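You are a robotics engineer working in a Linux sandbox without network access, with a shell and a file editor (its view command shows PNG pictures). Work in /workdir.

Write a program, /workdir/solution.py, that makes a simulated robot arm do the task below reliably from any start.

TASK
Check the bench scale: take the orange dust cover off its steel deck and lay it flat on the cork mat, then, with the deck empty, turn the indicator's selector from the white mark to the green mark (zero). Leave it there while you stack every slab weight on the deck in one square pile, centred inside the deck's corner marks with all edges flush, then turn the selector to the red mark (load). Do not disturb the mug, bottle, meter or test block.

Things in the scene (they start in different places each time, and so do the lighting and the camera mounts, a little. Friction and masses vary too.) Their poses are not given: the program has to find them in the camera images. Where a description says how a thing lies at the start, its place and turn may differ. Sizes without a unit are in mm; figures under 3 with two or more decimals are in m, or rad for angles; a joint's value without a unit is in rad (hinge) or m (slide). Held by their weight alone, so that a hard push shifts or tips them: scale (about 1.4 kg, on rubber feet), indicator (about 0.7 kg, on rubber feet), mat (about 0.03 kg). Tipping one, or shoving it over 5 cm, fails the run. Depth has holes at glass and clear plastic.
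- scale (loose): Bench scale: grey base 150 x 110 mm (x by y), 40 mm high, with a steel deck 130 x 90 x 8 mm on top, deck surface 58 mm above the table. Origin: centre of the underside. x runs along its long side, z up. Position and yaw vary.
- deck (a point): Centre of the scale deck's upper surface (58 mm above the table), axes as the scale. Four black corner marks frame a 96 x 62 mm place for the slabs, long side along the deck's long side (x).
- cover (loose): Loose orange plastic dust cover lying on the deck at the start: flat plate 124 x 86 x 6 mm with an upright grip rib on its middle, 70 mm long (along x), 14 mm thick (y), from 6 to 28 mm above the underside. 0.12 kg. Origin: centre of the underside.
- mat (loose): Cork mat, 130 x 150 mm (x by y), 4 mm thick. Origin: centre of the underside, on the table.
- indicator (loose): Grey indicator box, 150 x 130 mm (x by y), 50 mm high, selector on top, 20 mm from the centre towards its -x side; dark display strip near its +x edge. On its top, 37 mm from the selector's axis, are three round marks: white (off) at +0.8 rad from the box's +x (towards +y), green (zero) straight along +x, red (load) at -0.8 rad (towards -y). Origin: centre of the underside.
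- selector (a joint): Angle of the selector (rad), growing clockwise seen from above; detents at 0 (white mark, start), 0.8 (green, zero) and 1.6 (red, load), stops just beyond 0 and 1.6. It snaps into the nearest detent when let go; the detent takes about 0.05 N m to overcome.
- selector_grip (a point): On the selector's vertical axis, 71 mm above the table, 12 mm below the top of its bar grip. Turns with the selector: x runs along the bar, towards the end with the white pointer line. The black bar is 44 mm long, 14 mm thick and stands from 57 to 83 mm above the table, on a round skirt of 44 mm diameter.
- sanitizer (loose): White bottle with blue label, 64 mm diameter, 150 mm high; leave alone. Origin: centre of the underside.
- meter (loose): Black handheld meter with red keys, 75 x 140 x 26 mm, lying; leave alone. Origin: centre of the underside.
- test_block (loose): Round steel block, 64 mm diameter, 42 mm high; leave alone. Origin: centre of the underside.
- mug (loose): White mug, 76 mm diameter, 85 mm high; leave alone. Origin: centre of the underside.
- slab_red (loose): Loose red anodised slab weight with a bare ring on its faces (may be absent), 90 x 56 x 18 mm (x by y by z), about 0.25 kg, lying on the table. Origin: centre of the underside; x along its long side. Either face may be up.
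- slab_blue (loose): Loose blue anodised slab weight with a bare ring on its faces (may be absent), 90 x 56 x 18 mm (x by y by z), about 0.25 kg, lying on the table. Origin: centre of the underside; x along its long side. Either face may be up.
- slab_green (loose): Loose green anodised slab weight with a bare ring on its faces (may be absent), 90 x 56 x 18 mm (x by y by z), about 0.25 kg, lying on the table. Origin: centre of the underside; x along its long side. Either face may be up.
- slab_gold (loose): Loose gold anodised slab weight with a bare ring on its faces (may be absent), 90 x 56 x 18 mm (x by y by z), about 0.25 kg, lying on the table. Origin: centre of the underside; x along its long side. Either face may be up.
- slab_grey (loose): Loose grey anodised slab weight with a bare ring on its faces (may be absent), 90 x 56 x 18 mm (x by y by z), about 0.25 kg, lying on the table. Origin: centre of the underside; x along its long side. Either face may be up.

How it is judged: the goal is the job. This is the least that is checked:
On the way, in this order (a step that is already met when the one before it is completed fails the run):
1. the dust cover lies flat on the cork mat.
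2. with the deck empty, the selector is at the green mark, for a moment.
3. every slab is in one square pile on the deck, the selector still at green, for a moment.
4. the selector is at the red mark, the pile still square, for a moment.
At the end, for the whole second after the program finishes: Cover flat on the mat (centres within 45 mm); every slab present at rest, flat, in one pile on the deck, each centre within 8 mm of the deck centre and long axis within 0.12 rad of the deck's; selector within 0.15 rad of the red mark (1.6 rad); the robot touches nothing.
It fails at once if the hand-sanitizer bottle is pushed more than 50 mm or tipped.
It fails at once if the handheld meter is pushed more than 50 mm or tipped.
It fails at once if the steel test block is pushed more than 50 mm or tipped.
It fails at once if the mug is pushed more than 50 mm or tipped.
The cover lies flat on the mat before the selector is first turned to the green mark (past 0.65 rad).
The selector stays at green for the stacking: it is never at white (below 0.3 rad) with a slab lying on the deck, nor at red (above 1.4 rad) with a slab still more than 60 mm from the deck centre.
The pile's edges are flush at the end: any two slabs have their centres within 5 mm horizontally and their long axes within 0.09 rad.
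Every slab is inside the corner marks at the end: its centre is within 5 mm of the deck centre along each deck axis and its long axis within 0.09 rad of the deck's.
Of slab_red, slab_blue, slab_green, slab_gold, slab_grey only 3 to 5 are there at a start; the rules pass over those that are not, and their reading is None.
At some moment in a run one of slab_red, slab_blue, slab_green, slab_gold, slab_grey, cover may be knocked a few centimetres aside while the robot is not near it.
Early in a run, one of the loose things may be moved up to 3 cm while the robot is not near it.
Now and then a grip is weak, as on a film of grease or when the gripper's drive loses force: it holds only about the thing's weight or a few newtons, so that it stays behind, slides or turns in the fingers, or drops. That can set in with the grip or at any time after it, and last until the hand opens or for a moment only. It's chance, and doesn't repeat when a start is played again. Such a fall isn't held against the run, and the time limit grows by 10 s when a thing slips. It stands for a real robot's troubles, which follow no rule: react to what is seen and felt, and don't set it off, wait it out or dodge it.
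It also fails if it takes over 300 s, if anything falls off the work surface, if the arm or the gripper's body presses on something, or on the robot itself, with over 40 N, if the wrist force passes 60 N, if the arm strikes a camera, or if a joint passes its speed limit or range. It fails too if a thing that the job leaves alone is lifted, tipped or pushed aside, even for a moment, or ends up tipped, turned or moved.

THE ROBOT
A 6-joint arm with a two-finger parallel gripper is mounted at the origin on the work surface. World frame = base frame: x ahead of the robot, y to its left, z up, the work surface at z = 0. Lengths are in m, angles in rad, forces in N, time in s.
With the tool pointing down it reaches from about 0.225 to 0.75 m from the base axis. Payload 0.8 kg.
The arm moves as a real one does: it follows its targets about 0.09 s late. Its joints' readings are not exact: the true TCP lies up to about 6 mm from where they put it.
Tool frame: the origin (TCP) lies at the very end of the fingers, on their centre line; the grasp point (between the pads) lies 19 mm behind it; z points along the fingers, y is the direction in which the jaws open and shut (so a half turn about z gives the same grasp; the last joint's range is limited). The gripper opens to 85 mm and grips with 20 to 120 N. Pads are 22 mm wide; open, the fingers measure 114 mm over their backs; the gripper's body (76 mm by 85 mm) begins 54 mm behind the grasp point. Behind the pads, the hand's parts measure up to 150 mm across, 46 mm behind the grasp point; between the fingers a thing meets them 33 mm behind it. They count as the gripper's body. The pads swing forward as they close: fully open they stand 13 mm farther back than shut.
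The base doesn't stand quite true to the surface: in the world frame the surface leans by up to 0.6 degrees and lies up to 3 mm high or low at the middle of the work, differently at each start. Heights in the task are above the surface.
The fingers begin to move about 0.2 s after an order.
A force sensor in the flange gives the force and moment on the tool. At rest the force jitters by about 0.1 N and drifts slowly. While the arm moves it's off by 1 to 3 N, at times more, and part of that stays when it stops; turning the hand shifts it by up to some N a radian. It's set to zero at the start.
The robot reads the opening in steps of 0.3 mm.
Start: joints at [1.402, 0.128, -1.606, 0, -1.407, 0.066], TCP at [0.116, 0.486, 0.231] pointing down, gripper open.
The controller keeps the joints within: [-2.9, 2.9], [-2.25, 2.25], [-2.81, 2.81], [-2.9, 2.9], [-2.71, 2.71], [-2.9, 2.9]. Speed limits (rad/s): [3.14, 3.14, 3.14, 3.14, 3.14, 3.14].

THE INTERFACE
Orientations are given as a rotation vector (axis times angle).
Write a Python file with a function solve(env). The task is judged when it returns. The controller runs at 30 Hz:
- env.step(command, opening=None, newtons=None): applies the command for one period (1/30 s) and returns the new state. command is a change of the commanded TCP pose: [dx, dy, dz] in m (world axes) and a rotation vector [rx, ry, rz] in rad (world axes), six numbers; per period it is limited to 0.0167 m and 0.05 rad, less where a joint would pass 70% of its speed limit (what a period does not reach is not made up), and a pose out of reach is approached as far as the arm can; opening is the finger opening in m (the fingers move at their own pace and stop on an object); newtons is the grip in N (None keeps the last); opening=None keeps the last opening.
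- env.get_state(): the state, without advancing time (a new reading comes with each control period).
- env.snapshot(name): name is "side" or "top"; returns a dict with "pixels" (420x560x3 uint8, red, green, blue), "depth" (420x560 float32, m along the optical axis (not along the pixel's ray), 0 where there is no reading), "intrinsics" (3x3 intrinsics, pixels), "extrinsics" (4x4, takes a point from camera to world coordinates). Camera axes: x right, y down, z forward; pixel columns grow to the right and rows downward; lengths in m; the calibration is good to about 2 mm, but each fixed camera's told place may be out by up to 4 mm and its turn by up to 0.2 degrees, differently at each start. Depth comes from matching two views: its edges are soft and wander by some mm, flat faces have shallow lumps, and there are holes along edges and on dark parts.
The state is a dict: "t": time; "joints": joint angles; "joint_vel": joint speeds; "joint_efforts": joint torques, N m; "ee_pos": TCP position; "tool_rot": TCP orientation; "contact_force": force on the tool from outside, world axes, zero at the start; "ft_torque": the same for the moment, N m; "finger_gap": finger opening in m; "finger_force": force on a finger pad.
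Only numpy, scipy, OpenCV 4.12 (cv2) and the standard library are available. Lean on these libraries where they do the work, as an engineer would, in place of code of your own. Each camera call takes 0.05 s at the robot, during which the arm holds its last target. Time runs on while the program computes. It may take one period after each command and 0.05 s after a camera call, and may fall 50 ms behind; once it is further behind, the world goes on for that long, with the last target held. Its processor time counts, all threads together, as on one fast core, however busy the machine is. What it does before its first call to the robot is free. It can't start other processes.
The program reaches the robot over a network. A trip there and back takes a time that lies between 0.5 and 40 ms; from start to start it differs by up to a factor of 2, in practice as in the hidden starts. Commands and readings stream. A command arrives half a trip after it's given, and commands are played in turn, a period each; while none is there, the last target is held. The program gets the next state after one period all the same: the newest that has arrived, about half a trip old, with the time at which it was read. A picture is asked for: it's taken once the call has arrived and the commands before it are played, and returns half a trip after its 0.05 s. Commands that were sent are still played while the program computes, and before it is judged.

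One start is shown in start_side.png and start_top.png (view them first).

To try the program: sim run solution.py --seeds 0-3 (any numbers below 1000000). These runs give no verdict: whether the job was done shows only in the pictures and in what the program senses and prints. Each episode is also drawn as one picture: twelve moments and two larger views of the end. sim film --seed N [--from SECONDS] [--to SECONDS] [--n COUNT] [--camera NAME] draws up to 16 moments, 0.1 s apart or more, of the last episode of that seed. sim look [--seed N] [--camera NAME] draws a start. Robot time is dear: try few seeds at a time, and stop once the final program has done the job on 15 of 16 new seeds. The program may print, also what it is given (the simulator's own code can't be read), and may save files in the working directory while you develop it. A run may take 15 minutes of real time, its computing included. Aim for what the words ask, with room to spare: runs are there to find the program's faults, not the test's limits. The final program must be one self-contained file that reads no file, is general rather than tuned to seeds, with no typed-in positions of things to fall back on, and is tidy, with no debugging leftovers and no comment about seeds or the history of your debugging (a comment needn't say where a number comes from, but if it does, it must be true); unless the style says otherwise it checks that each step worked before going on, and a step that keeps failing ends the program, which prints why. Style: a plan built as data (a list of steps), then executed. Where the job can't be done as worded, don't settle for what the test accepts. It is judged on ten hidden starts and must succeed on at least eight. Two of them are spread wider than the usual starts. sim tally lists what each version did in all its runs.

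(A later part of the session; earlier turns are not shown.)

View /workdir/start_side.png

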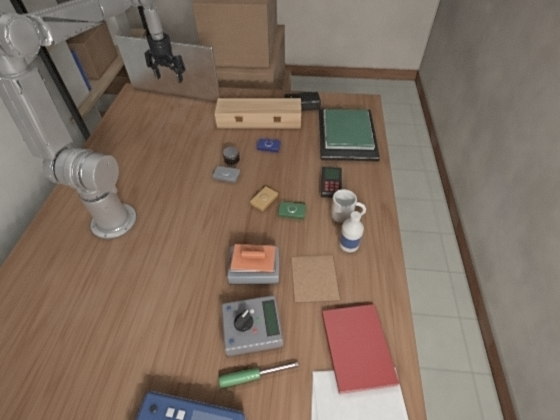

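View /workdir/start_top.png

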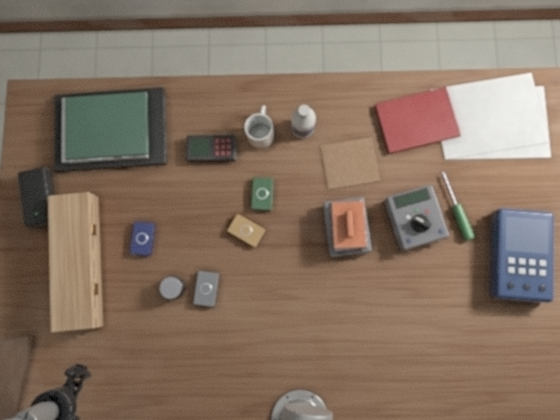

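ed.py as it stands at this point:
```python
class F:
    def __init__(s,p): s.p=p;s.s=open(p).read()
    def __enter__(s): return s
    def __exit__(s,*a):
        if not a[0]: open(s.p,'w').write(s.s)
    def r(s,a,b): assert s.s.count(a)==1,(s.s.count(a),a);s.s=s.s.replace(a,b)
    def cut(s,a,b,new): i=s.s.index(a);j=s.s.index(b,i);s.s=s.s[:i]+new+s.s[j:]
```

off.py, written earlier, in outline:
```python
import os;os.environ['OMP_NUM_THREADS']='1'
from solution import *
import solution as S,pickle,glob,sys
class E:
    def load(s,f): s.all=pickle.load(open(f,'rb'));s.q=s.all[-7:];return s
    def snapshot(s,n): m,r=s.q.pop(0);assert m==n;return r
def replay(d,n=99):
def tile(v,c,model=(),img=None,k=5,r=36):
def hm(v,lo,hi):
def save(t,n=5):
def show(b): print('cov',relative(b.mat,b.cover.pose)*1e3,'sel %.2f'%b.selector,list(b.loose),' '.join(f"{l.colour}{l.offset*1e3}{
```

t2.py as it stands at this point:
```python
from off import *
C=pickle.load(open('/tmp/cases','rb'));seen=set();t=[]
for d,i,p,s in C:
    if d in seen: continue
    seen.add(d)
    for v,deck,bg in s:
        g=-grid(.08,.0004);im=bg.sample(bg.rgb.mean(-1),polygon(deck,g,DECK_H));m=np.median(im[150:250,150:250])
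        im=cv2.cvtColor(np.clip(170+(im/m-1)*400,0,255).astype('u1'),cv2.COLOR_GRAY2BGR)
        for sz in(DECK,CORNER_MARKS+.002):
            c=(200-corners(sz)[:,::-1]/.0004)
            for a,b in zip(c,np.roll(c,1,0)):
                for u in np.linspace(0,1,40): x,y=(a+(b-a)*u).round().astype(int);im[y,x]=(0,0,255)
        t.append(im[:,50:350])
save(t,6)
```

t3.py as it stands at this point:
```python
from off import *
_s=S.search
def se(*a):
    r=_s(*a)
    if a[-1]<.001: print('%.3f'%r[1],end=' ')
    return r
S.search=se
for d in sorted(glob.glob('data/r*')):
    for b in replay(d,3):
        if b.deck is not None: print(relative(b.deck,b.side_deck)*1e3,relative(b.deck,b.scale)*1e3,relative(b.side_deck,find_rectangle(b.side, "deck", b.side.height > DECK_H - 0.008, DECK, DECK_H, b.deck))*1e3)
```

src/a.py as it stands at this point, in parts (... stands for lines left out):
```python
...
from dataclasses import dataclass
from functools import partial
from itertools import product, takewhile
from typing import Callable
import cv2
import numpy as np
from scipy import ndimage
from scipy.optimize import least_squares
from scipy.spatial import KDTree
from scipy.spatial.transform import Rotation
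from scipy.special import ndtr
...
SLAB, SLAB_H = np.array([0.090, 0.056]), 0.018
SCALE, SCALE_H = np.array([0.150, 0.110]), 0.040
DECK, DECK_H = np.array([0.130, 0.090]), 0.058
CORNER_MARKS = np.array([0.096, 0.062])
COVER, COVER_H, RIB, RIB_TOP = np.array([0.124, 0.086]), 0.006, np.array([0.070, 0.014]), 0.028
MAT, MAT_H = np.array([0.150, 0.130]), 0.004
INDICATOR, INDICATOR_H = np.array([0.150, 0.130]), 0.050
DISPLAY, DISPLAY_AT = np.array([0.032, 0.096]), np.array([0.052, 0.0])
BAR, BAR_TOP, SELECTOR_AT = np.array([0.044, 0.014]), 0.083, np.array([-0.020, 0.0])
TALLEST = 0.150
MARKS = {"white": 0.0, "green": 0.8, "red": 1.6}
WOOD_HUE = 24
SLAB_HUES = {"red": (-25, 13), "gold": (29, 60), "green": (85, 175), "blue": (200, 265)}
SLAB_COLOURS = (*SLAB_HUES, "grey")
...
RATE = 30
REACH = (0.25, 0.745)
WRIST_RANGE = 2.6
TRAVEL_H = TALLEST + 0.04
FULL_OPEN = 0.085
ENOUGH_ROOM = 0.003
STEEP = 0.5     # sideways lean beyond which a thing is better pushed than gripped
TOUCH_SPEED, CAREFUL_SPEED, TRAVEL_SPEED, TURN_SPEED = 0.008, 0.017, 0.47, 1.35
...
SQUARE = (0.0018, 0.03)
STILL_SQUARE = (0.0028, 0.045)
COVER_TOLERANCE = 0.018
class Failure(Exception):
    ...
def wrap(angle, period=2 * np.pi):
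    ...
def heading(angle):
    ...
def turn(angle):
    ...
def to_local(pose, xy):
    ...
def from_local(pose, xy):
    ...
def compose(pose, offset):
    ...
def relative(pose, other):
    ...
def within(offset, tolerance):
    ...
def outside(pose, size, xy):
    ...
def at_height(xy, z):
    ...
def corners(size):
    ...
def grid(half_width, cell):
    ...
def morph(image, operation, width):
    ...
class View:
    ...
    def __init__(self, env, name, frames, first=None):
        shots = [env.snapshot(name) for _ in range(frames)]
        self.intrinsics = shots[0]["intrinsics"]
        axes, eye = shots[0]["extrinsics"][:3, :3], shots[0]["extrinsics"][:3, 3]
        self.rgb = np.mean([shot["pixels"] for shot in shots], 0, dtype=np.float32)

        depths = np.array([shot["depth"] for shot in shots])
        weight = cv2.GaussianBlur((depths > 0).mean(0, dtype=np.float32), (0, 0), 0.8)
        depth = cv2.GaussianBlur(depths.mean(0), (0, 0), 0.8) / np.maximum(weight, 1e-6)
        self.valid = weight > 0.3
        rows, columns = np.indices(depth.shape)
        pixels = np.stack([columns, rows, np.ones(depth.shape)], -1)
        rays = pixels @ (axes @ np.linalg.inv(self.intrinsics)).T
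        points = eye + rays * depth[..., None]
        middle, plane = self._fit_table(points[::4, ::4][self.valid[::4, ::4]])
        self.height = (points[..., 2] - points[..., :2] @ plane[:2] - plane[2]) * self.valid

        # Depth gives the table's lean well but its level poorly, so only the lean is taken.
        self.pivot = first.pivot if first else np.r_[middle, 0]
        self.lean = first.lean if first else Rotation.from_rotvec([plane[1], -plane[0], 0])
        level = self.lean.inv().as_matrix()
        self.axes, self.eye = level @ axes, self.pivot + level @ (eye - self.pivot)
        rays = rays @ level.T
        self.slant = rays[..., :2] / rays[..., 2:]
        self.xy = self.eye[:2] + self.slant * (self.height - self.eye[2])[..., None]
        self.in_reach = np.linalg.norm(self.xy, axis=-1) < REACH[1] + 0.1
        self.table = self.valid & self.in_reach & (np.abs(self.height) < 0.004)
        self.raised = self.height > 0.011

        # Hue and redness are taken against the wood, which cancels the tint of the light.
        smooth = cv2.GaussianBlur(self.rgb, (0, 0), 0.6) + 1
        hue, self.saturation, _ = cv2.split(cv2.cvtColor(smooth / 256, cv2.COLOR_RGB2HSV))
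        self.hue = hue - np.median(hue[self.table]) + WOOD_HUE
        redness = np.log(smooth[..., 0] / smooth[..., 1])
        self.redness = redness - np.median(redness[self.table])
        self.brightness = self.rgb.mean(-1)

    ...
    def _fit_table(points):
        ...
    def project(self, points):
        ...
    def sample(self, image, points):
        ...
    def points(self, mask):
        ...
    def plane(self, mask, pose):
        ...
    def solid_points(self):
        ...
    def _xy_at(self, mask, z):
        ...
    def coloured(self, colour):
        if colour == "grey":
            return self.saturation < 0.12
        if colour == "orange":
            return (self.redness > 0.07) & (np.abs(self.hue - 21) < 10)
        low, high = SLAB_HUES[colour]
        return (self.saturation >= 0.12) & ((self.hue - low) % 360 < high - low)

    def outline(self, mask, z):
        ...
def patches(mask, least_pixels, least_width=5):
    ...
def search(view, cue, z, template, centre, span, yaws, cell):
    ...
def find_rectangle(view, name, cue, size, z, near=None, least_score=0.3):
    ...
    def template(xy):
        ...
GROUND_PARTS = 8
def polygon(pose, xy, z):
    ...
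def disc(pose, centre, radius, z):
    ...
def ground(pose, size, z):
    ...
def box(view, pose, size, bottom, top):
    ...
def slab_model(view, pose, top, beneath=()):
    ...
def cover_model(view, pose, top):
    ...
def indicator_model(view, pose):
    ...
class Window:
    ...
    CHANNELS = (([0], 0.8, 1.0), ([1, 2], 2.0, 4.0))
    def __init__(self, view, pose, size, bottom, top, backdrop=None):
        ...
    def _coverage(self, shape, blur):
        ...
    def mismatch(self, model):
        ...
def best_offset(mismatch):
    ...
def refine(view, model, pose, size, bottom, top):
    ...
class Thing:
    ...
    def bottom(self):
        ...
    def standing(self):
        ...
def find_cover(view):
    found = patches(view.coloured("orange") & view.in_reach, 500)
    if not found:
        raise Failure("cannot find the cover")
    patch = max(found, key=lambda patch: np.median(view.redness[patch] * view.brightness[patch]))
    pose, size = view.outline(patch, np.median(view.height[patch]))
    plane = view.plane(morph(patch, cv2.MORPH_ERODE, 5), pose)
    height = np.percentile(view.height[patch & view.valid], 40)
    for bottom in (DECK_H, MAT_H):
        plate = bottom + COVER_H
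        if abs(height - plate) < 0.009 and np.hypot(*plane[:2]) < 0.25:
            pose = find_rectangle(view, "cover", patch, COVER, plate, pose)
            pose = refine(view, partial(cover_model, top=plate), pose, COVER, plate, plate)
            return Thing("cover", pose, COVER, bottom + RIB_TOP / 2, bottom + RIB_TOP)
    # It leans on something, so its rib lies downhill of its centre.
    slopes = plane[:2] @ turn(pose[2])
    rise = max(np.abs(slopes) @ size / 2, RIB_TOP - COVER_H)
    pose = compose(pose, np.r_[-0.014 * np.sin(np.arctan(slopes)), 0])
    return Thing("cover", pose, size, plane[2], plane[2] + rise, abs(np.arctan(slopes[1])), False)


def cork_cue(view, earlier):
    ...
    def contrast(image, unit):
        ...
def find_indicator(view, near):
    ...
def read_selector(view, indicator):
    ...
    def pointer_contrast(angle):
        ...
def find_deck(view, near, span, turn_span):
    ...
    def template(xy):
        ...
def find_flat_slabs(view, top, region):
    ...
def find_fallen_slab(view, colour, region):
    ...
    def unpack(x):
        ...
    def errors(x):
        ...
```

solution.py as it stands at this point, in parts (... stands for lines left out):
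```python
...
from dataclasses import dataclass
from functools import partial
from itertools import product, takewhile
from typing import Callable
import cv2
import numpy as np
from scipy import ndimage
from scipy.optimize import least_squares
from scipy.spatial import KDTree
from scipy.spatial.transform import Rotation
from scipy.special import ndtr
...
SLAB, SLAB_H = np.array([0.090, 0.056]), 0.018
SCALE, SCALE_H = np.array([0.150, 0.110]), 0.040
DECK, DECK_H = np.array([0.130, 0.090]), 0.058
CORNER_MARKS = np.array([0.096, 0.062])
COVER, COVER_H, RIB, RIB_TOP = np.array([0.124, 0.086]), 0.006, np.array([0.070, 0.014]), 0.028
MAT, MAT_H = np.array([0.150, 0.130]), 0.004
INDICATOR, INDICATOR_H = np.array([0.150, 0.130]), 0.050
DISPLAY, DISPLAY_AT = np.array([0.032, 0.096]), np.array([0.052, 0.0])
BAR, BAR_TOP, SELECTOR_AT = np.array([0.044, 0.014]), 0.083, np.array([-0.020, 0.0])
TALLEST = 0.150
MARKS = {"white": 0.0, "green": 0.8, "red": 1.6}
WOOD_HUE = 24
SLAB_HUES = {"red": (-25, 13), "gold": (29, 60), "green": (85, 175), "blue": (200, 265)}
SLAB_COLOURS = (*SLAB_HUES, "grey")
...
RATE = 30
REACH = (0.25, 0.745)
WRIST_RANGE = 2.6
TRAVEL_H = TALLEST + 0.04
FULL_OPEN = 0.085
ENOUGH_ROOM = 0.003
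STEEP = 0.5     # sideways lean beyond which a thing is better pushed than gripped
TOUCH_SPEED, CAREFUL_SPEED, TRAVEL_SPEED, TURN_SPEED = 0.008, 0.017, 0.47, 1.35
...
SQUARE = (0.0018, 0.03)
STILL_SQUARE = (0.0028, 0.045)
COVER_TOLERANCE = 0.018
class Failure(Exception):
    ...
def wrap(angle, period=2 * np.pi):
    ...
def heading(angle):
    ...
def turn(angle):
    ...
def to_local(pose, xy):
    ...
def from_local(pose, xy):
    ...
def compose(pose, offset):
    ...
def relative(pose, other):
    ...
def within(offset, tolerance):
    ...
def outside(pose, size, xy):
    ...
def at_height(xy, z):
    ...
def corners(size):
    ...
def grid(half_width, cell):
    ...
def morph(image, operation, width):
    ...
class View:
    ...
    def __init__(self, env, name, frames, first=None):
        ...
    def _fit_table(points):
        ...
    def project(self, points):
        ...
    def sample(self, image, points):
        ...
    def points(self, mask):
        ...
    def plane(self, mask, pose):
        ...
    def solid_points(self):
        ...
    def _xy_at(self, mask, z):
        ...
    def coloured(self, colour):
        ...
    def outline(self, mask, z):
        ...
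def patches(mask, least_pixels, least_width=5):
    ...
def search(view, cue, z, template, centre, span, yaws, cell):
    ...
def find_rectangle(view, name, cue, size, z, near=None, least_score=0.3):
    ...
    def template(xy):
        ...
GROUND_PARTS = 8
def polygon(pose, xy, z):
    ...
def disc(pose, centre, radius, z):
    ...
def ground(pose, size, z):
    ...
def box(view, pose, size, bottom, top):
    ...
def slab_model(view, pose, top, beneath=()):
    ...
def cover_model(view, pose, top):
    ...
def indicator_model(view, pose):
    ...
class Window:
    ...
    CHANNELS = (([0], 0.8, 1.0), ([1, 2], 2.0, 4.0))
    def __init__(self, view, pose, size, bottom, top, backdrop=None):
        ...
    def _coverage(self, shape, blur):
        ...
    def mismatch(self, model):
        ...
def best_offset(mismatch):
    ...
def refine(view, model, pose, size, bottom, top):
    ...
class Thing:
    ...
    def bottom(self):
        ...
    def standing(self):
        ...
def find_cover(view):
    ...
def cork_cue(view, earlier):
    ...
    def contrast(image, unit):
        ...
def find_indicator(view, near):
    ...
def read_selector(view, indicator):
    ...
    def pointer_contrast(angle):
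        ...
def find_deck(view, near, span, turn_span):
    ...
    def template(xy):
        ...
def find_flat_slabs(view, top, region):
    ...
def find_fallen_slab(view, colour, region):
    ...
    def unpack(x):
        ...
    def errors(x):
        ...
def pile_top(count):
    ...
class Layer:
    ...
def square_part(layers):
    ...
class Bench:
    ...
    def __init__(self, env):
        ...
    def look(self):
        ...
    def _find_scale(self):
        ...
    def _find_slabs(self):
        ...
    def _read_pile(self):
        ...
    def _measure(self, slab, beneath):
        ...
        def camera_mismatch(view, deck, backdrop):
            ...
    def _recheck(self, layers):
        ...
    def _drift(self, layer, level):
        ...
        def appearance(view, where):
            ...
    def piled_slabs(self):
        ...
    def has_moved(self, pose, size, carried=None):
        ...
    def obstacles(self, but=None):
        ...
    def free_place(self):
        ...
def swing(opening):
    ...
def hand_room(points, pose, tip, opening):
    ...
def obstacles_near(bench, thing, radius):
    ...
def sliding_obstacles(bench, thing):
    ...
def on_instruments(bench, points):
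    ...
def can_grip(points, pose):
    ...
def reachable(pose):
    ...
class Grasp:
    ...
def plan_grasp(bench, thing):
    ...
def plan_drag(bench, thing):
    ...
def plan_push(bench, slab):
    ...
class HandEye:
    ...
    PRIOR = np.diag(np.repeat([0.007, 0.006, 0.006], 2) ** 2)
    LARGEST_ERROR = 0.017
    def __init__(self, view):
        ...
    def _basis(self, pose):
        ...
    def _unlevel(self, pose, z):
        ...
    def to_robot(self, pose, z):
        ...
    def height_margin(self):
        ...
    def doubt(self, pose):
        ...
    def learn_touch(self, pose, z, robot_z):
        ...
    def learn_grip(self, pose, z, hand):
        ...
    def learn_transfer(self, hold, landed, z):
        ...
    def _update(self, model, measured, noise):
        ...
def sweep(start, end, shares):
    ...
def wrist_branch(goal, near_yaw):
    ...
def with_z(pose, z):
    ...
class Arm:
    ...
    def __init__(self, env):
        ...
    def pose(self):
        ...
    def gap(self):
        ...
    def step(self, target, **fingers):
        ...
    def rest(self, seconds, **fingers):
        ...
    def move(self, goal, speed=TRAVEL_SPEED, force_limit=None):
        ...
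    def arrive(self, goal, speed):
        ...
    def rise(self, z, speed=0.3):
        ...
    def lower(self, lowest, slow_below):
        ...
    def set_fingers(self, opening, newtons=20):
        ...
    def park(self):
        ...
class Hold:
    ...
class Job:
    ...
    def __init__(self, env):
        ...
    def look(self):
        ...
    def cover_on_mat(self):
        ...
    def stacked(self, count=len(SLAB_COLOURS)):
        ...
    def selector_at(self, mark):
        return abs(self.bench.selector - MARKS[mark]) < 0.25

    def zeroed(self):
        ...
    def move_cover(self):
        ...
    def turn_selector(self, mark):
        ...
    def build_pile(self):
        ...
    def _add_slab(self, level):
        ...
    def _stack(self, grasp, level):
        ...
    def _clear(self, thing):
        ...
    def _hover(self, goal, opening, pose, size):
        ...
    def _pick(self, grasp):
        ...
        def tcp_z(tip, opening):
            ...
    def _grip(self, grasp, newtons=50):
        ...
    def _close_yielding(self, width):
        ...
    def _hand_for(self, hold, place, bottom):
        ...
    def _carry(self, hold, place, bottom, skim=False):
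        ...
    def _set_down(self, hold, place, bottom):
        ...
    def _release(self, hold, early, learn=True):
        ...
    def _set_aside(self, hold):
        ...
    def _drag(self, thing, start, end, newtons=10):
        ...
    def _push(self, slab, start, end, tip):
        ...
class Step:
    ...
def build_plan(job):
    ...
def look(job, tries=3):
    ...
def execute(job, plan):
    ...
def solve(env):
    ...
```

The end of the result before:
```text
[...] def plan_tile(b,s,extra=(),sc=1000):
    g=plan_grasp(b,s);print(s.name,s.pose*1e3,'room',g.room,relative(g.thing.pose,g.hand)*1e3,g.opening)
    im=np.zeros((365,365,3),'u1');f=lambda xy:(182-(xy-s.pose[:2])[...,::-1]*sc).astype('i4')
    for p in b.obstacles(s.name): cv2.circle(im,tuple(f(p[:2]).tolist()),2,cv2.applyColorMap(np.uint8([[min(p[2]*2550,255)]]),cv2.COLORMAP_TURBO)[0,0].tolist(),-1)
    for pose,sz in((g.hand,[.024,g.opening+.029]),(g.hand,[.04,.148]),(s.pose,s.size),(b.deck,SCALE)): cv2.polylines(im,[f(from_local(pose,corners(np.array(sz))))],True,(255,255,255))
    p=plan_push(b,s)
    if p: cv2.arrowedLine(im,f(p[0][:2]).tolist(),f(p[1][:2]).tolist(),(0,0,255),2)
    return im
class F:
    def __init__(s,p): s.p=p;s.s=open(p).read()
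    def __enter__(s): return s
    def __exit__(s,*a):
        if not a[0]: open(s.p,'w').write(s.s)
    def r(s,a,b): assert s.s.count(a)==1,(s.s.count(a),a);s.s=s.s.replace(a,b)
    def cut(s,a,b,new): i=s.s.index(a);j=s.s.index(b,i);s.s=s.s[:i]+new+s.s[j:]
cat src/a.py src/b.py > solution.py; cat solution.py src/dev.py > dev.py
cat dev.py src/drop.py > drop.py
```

```bash
cd /workdir && cat > e1.py <<'E'
from ed import F
with F('src/a.py') as f:
    f.r("""        redness = np.log(smooth[..., 0] / smooth[..., 1])
        self.redness = redness - np.median(redness[self.table])
""","""        redness = smooth[..., 0] - smooth[..., 1]
        self.redness = redness / np.median(redness[self.table])
""")
    f.r("(self.redness > 0.07)","(self.redness > 1.3)")
    f.r("np.median(view.redness[patch] * view.brightness[patch])","np.median(view.redness[patch])")
with F('src/b.py') as f:
    f.r("MARKS[mark]) < 0.25","MARKS[mark]) < 0.35")
E
python3 e1.py; sh mk; ls data; cat > t1.py <<'E'
from off import *
t=[]
for d in ['data/r3170999','data/r3058434']:
  for b in replay(d,2):
    show(b);print(b.mat)
    v=b.top;c=np.r_[b.mat[:2],0]
    m=[polygon(b.mat,corners(MAT),MAT_H),polygon(b.cover.pose,corners(COVER),b.cover.bottom+.006)]
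    t+=[tile(v,c,m,k=3,r=60),tile(v,c,m,img=np.dstack([b.cork*150]*3),k=3,r=60),tile(v,np.r_[b.cover.pose[:2],0.03],m,img=np.dstack([v.coloured('orange')*200.]*3),k=3,r=60)]
save(t,3)
E
python3 t1.py
```

View /workdir/pics/o.png

```text
cap_1799215300306316190.pkl
cap_1799215300329472926.pkl
cap_1799215300365816042.pkl
cap_1799215300372262237.pkl
e1b.pkl
r3058434
r3170999
r3271589
r3372676
r3451529
r3506715
cov [ -168.1   -51.2 -1550.5] sel 0.18 ['red', 'gold', 'green']  []
[ 0.6 -0.3 -1.6]
cov [-7.1  0.9  1.4] sel 0.18 ['red', 'gold', 'green']  []
[ 0.6 -0.3 -1.6]
cov [ -264.1   -81.9 -1452.2] sel 0.02 ['red', 'gold', 'green', 'blue']  []
[ 0.6 -0.3 -1.4]
cov [ 1.3  4.7 91. ] sel 0.02 ['red', 'gold', 'green', 'blue']  []
[ 0.6 -0.3 -1.5]
```

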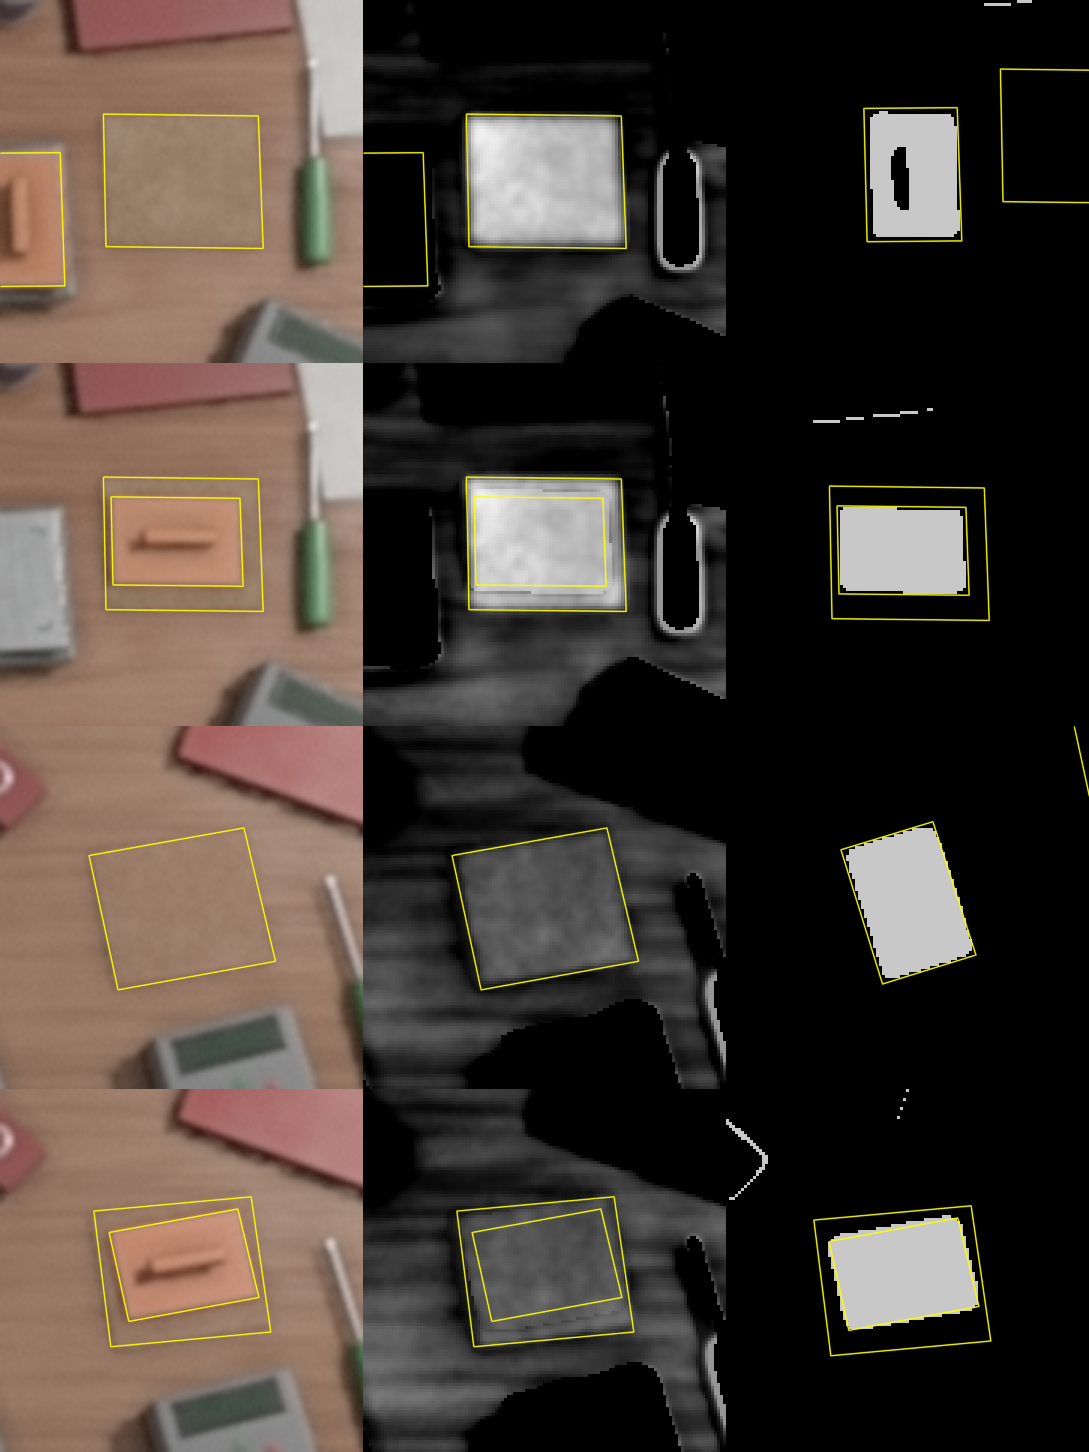

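```bash
cd /workdir && cat > t2.py <<'E'
from off import *
from multiprocessing import Pool
fs=sorted(glob.glob('caps/*.pkl'))+[d+'/00.pkl' for d in sorted(glob.glob('data/r*'))]
def tpl(xy,size=MAT):
    distance = outside(np.zeros(3), size, xy)
    inner = np.clip(0.5 - distance / 0.004, 0, 1)
    band = np.clip(3.5 - distance / 0.004, 0, 1) - inner
    return inner / inner.sum() - band / band.sum()
def one(f):
    e=E().load(f);v=View(e,'top',4);s=View(e,'side',3);c=cork_cue(v,None)
    p,sc=search(v,c*v.in_reach,MAT_H,tpl,v.pivot,REACH[1],np.radians(np.arange(-90,90,5)),.004)
    return sc,f,p
if __name__=='__main__':
  R=sorted(Pool(4).map(one,fs),key=lambda r:r[0]);pickle.dump(R,open('mats.pkl','wb'))
  print([round(r[0],2) for r in R])
  t=[]
  for sc,f,p in R[:5]:
    e=E().load(f);v=View(e,'top',4);c=np.r_[p[:2],0]
    sm=cv2.GaussianBlur(v.rgb,(0,0),1.5);r,g,b=np.log(cv2.split(sm+1))
    ins=outside(p,MAT,v.xy)<-.01;ar=(outside(p,MAT,v.xy)>.01)&(outside(p,MAT,v.xy)<.04)&v.table
    print(f,np.median(sm[ins],0),np.median(sm[ar],0))
    def n(x,u): return np.dstack([128+(x-np.median(x[ins]))/u*100]*3)
    L=np.log(cv2.GaussianBlur(v.brightness,(0,0),1)+1)
    gx,gy=cv2.Sobel(L,-1,1,0)/8,cv2.Sobel(L,-1,0,1)/8
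    an=cv2.GaussianBlur(np.clip(gy*gy-gx*gx,-1e-4,1e-4),(0,0),3)
    t+=[tile(v,c,img=i,k=2,r=70) for i in (None,n(g,.1),n(r-g,.04),n(g-b,.04),n(v.height,.004),n(an,5e-5))]
  save(t,6)
E
python3 t2.py
```

View /workdir/pics/o.png

```text
[0.32, 0.33, 0.4, 0.47, 0.51, 0.52, 0.52, 0.54, 0.55, 0.58, 0.6, 0.65, 0.71, 0.71, 0.72, 0.72, 0.76, 0.77, 0.77, 0.79, 0.79, 0.8, 0.86, 0.86, 0.87, 0.89, 0.92, 0.92, 0.94, 0.95, 0.95, 0.97, 0.97, 0.98, 1.0, 1.0, 1.0, 1.01, 1.01, 1.01, 1.02, 1.02, 1.03, 1.04, 1.09, 1.09, 1.1, 1.11, 1.12, 1.13, 1.13, 1.18, 1.2, 1.24, 1.25, 1.3, 1.32, 1.33, 1.34, 1.35, 1.35, 1.36, 1.36, 1.37, 1.38, 1.48]
data/r3058434/00.pkl [155.  125.7 105.1] [152.1 121.3 102.2]
caps/3266377.pkl [146.9 120.   97.1] [135.3 106.7  83.3]
caps/3269146.pkl [153.2 128.1 106.6] [158.6 128.  107. ]
caps/3385512.pkl [158.7 130.5 108.1] [146.5 118.7  98.9]
caps/3254936.pkl [156.8 126.3 104.5] [142.4 109.   87.1]
```

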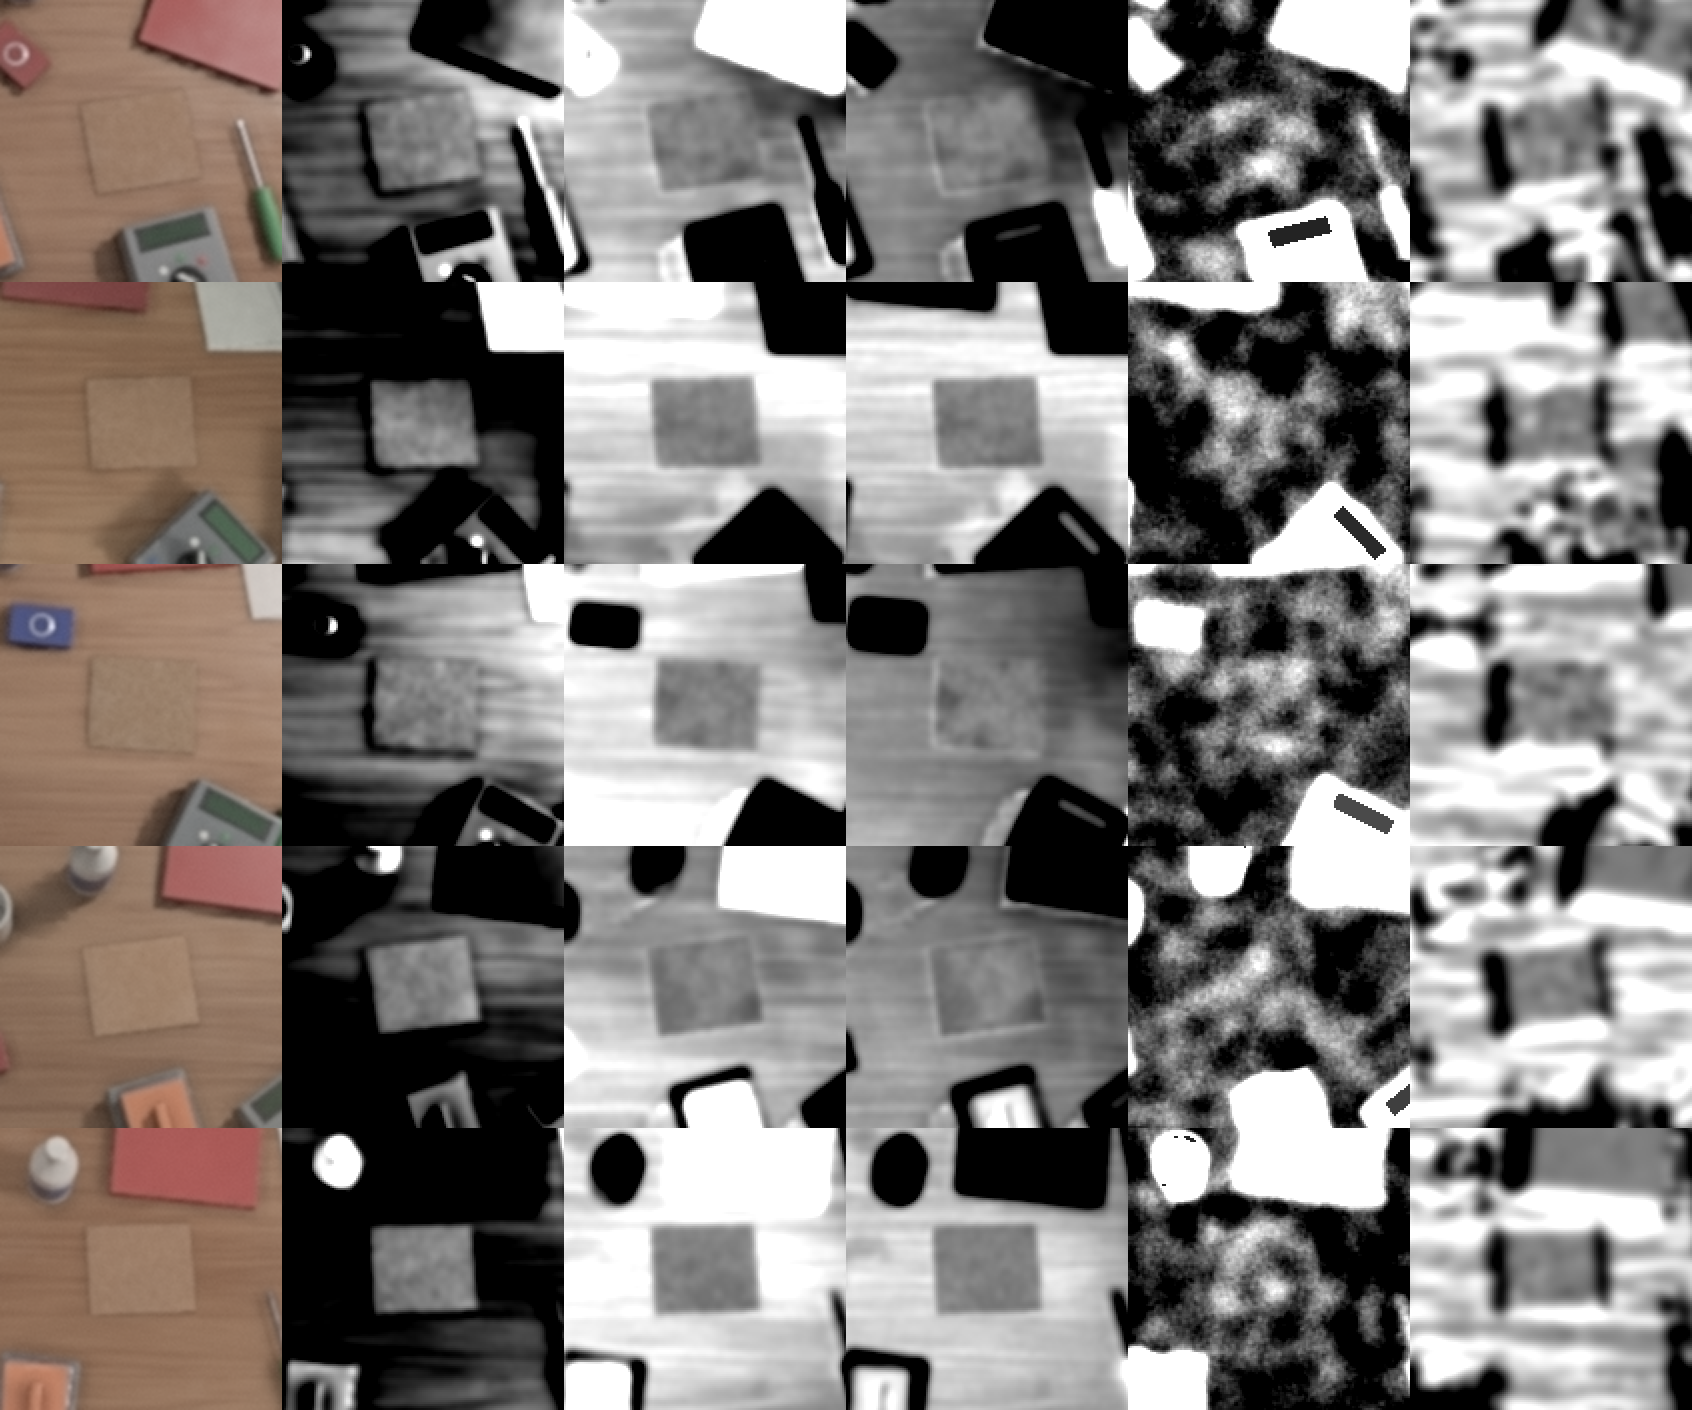

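```bash
cd /workdir && cat > t3.py <<'E'
from t2 import *
R=pickle.load(open('mats.pkl','rb'))
W=[(1,1,0,0),(1,1,1,0),(1,1,0,1),(1,1,1,1),(0,1,1,1),(.5,1,1,1),(0,0,1,1),(.5,1,1,.5),(.5,1,1,2)]
def one(r):
    sc,f,p=r;view=View(E().load(f),'top',4)
    red, green, blue = np.log(cv2.split(cv2.GaussianBlur(view.rgb, (0, 0), 1) + 1))
    wood = (view.valid & (np.abs(view.height) < 0.014) & (view.saturation > 0.2)& (np.abs(view.hue - 28) < 16))
    cover = morph(morph(view.coloured("orange"), cv2.MORPH_OPEN, 5), cv2.MORPH_DILATE, 7);wood &= ~cover
    def contrast(image, unit):
        around = cv2.blur(image * wood, (141, 141)) / (cv2.blur(wood * 1.0, (141, 141)) + 1e-6)
        return np.clip((image - around) / unit, 0, 2)
    C=[contrast(green,.15),contrast(2*green-red-blue,.04),contrast(green-red,.04),contrast(view.height,.004)]
    o=[]
    for w in W:
        c=wood*view.in_reach*sum(a*b for a,b in zip(w,C))/sum(w)
        y=np.radians(np.arange(-90,90,5))
        q,s=search(view,c,MAT_H,tpl,p,.05,y,.004)
        c2=c*(outside(p,MAT,view.xy)>0.004)
        _,s2=search(view,c2,MAT_H,tpl,view.pivot,REACH[1],y[::3],.004)
        d=relative(p,q);o.append([s,s/s2,np.hypot(*d[:2])*1e3,abs(d[2])])
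    return o
A=np.array(Pool(4).map(one,R));np.set_printoptions(precision=2)
for i,w in enumerate(W): print(w,'score',np.sort(A[:,i,0])[:3],'ratio',np.sort(A[:,i,1])[:5],'d',np.sort(A[:,i,2])[-3:],np.sort(A[:,i,3])[-3:])
E
python3 t3.py
```

```text
(1, 1, 0, 0) score [0.32 0.33 0.4 ] ratio [1.31 1.36 1.51 1.64 1.75] d [0. 0. 0.] [0. 0. 0.]
(1, 1, 1, 0) score [0.29 0.42 0.44] ratio [1.47 1.6  1.67 1.7  1.81] d [4. 4. 4.] [0.   0.09 0.09]
(1, 1, 0, 1) score [0.36 0.38 0.38] ratio [1.2  1.45 1.57 1.61 1.71] d [4. 4. 4.] [0.09 0.09 0.09]
(1, 1, 1, 1) score [0.35 0.4  0.43] ratio [1.3  1.56 2.03 2.08 2.08] d [4. 4. 4.] [0.   0.09 0.09]
(0, 1, 1, 1) score [0.31 0.32 0.37] ratio [0.88 1.35 1.46 1.47 1.5 ] d [5.66 5.66 5.66] [0.09 0.09 0.09]
(0.5, 1, 1, 1) score [0.36 0.37 0.4 ] ratio [1.11 1.48 1.81 1.88 1.9 ] d [4. 4. 4.] [0.09 0.09 0.09]
(0, 0, 1, 1) score [0.29 0.33 0.37] ratio [1.08 1.4  1.44 1.52 1.55] d [5.66 5.66 5.66] [0.09 0.09 0.09]
(0.5, 1, 1, 0.5) score [0.35 0.37 0.4 ] ratio [1.19 1.49 1.88 1.97 1.98] d [4. 4. 4.] [0.   0.09 0.09]
(0.5, 1, 1, 2) score [0.36 0.39 0.4 ] ratio [1.02 1.48 1.62 1.65 1.67] d [5.66 5.66 5.66] [0.09 0.09 0.09]
```

```bash
cd /workdir && cat > t3.py <<'E'
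from t2 import *
R=pickle.load(open('mats.pkl','rb'))[:24]
W=[(w,k,lo,fill) for w in [(1,1,1,0),(1,1,1,1),(1,1,2,1)] for k in (141,91) for lo in (0,-.3) for fill in (0,1)]
def one(r):
    sc,f,p=r;view=View(E().load(f),'top',4)
    red, green, blue = np.log(cv2.split(cv2.GaussianBlur(view.rgb, (0, 0), 1) + 1))
    wood0 = (view.valid & (np.abs(view.height) < 0.014) & (view.saturation > 0.2)& (np.abs(view.hue - 28) < 16))
    cover = morph(morph(view.coloured("orange"), cv2.MORPH_OPEN, 5), cv2.MORPH_DILATE, 7);wood0 &= ~cover
    o=[]
    for w,k,lo,fill in W:
        wood=morph(wood0,cv2.MORPH_ERODE,5) if fill else wood0
        def contrast(image, unit):
            around = cv2.blur(image * wood, (k,k)) / (cv2.blur(wood * 1.0, (k,k)) + 1e-6)
            return np.clip((image - around) / unit, lo, 2)
        C=[contrast(green,.15),contrast(2*green-red-blue,.04),contrast(green-red,.04),contrast(view.height,.004)]
        c=wood*view.in_reach*sum(a*b for a,b in zip(w,C))/sum(w)
        y=np.radians(np.arange(-90,90,5))
        q,s=search(view,c,MAT_H,tpl,p,.05,y,.004)
        c2=c*(outside(p,MAT,view.xy)>0.004)
        q2,s2=search(view,c2,MAT_H,tpl,view.pivot,REACH[1],y[::3],.004)
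        d=relative(p,q);o.append([s,s/s2,np.hypot(*d[:2])*1e3,abs(d[2]),*q2[:2]])
    return o
A=np.array(Pool(4).map(one,R));np.set_printoptions(precision=2)
for i,w in enumerate(W): j=A[:,i,1].argmin();print(w,'score',np.sort(A[:,i,0])[:3],'ratio',np.sort(A[:,i,1])[:5],'d',A[:,i,2].max().round(),A[:,i,3].max().round(2),j,A[j,i,4:])
E
python3 t3.py
```

```text
((1, 1, 1, 0), 141, 0, 0) score [0.29 0.42 0.44] ratio [1.47 1.6  1.67 1.7  1.81] d 4.0 0.09 0 [ 0.5  -0.15]
((1, 1, 1, 0), 141, 0, 1) score [0.26 0.4  0.42] ratio [1.51 1.66 1.7  1.77 1.78] d 6.0 0.09 0 [0.16 0.66]
((1, 1, 1, 0), 141, -0.3, 0) score [0.32 0.46 0.54] ratio [1.27 1.48 1.64 1.69 1.91] d 4.0 0.09 0 [0.14 0.66]
((1, 1, 1, 0), 141, -0.3, 1) score [0.31 0.46 0.54] ratio [1.52 1.54 1.78 1.86 1.89] d 4.0 0.09 0 [0.13 0.66]
((1, 1, 1, 0), 91, 0, 0) score [0.22 0.34 0.37] ratio [1.07 1.23 1.63 1.89 1.9 ] d 6.0 0.09 0 [0.16 0.66]
((1, 1, 1, 0), 91, 0, 1) score [0.2  0.33 0.37] ratio [1.11 1.57 1.69 1.94 2.11] d 6.0 0.09 0 [0.16 0.66]
((1, 1, 1, 0), 91, -0.3, 0) score [0.29 0.42 0.49] ratio [1.08 1.26 1.63 1.86 2.  ] d 4.0 0.09 0 [0.13 0.66]
((1, 1, 1, 0), 91, -0.3, 1) score [0.3  0.43 0.51] ratio [1.34 1.5  1.85 2.17 2.31] d 4.0 0.09 0 [0.14 0.65]
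((1, 1, 1, 1), 141, 0, 0) score [0.35 0.4  0.43] ratio [1.3  1.56 2.03 2.08 2.1 ] d 4.0 0.0 3 [0.43 0.26]
((1, 1, 1, 1), 141, 0, 1) score [0.33 0.39 0.42] ratio [1.75 1.77 1.83 2.04 2.24] d 4.0 0.0 1 [0.44 0.31]
((1, 1, 1, 1), 141, -0.3, 0) score [0.39 0.46 0.5 ] ratio [1.31 1.46 1.93 2.05 2.11] d 4.0 0.09 3 [0.43 0.26]
((1, 1, 1, 1), 141, -0.3, 1) score [0.39 0.47 0.5 ] ratio [1.75 1.88 1.94 2.15 2.51] d 4.0 0.09 3 [ 0.36 -0.44]
((1, 1, 1, 1), 91, 0, 0) score [0.28 0.33 0.37] ratio [1.08 1.25 1.73 1.78 1.9 ] d 6.0 0.0 3 [0.43 0.26]
((1, 1, 1, 1), 91, 0, 1) score [0.27 0.33 0.36] ratio [1.67 1.72 1.79 1.93 2.38] d 4.0 0.0 3 [ 0.36 -0.43]
((1, 1, 1, 1), 91, -0.3, 0) score [0.37 0.42 0.46] ratio [1.16 1.26 1.68 1.97 2.03] d 4.0 0.09 3 [0.48 0.26]
((1, 1, 1, 1), 91, -0.3, 1) score [0.37 0.43 0.47] ratio [1.7  1.99 2.05 2.1  2.63] d 4.0 0.0 3 [ 0.35 -0.43]
((1, 1, 2, 1), 141, 0, 0) score [0.33 0.39 0.42] ratio [1.38 1.62 1.75 1.91 1.92] d 4.0 0.09 3 [0.43 0.26]
((1, 1, 2, 1), 141, 0, 1) score [0.31 0.38 0.44] ratio [1.77 1.8  1.94 1.94 2.01] d 4.0 0.0 3 [ 0.36 -0.43]
((1, 1, 2, 1), 141, -0.3, 0) score [0.37 0.45 0.54] ratio [1.38 1.5  1.8  2.15 2.17] d 4.0 0.09 3 [0.43 0.26]
((1, 1, 2, 1), 141, -0.3, 1) score [0.37 0.45 0.55] ratio [1.76 1.89 2.09 2.1  2.24] d 4.0 0.09 3 [ 0.35 -0.43]
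((1, 1, 2, 1), 91, 0, 0) score [0.26 0.32 0.38] ratio [1.14 1.27 1.93 1.94 1.97] d 4.0 0.0 3 [0.43 0.26]
((1, 1, 2, 1), 91, 0, 1) score [0.25 0.32 0.39] ratio [1.64 1.75 2.08 2.14 2.17] d 4.0 0.0 0 [0.17 0.66]
((1, 1, 2, 1), 91, -0.3, 0) score [0.34 0.41 0.5 ] ratio [1.22 1.3  1.89 2.05 2.1 ] d 4.0 0.09 3 [0.48 0.26]
((1, 1, 2, 1), 91, -0.3, 1) score [0.35 0.42 0.51] ratio [1.74 1.98 2.27 2.48 2.48] d 4.0 0.0 3 [ 0.35 -0.43]
```

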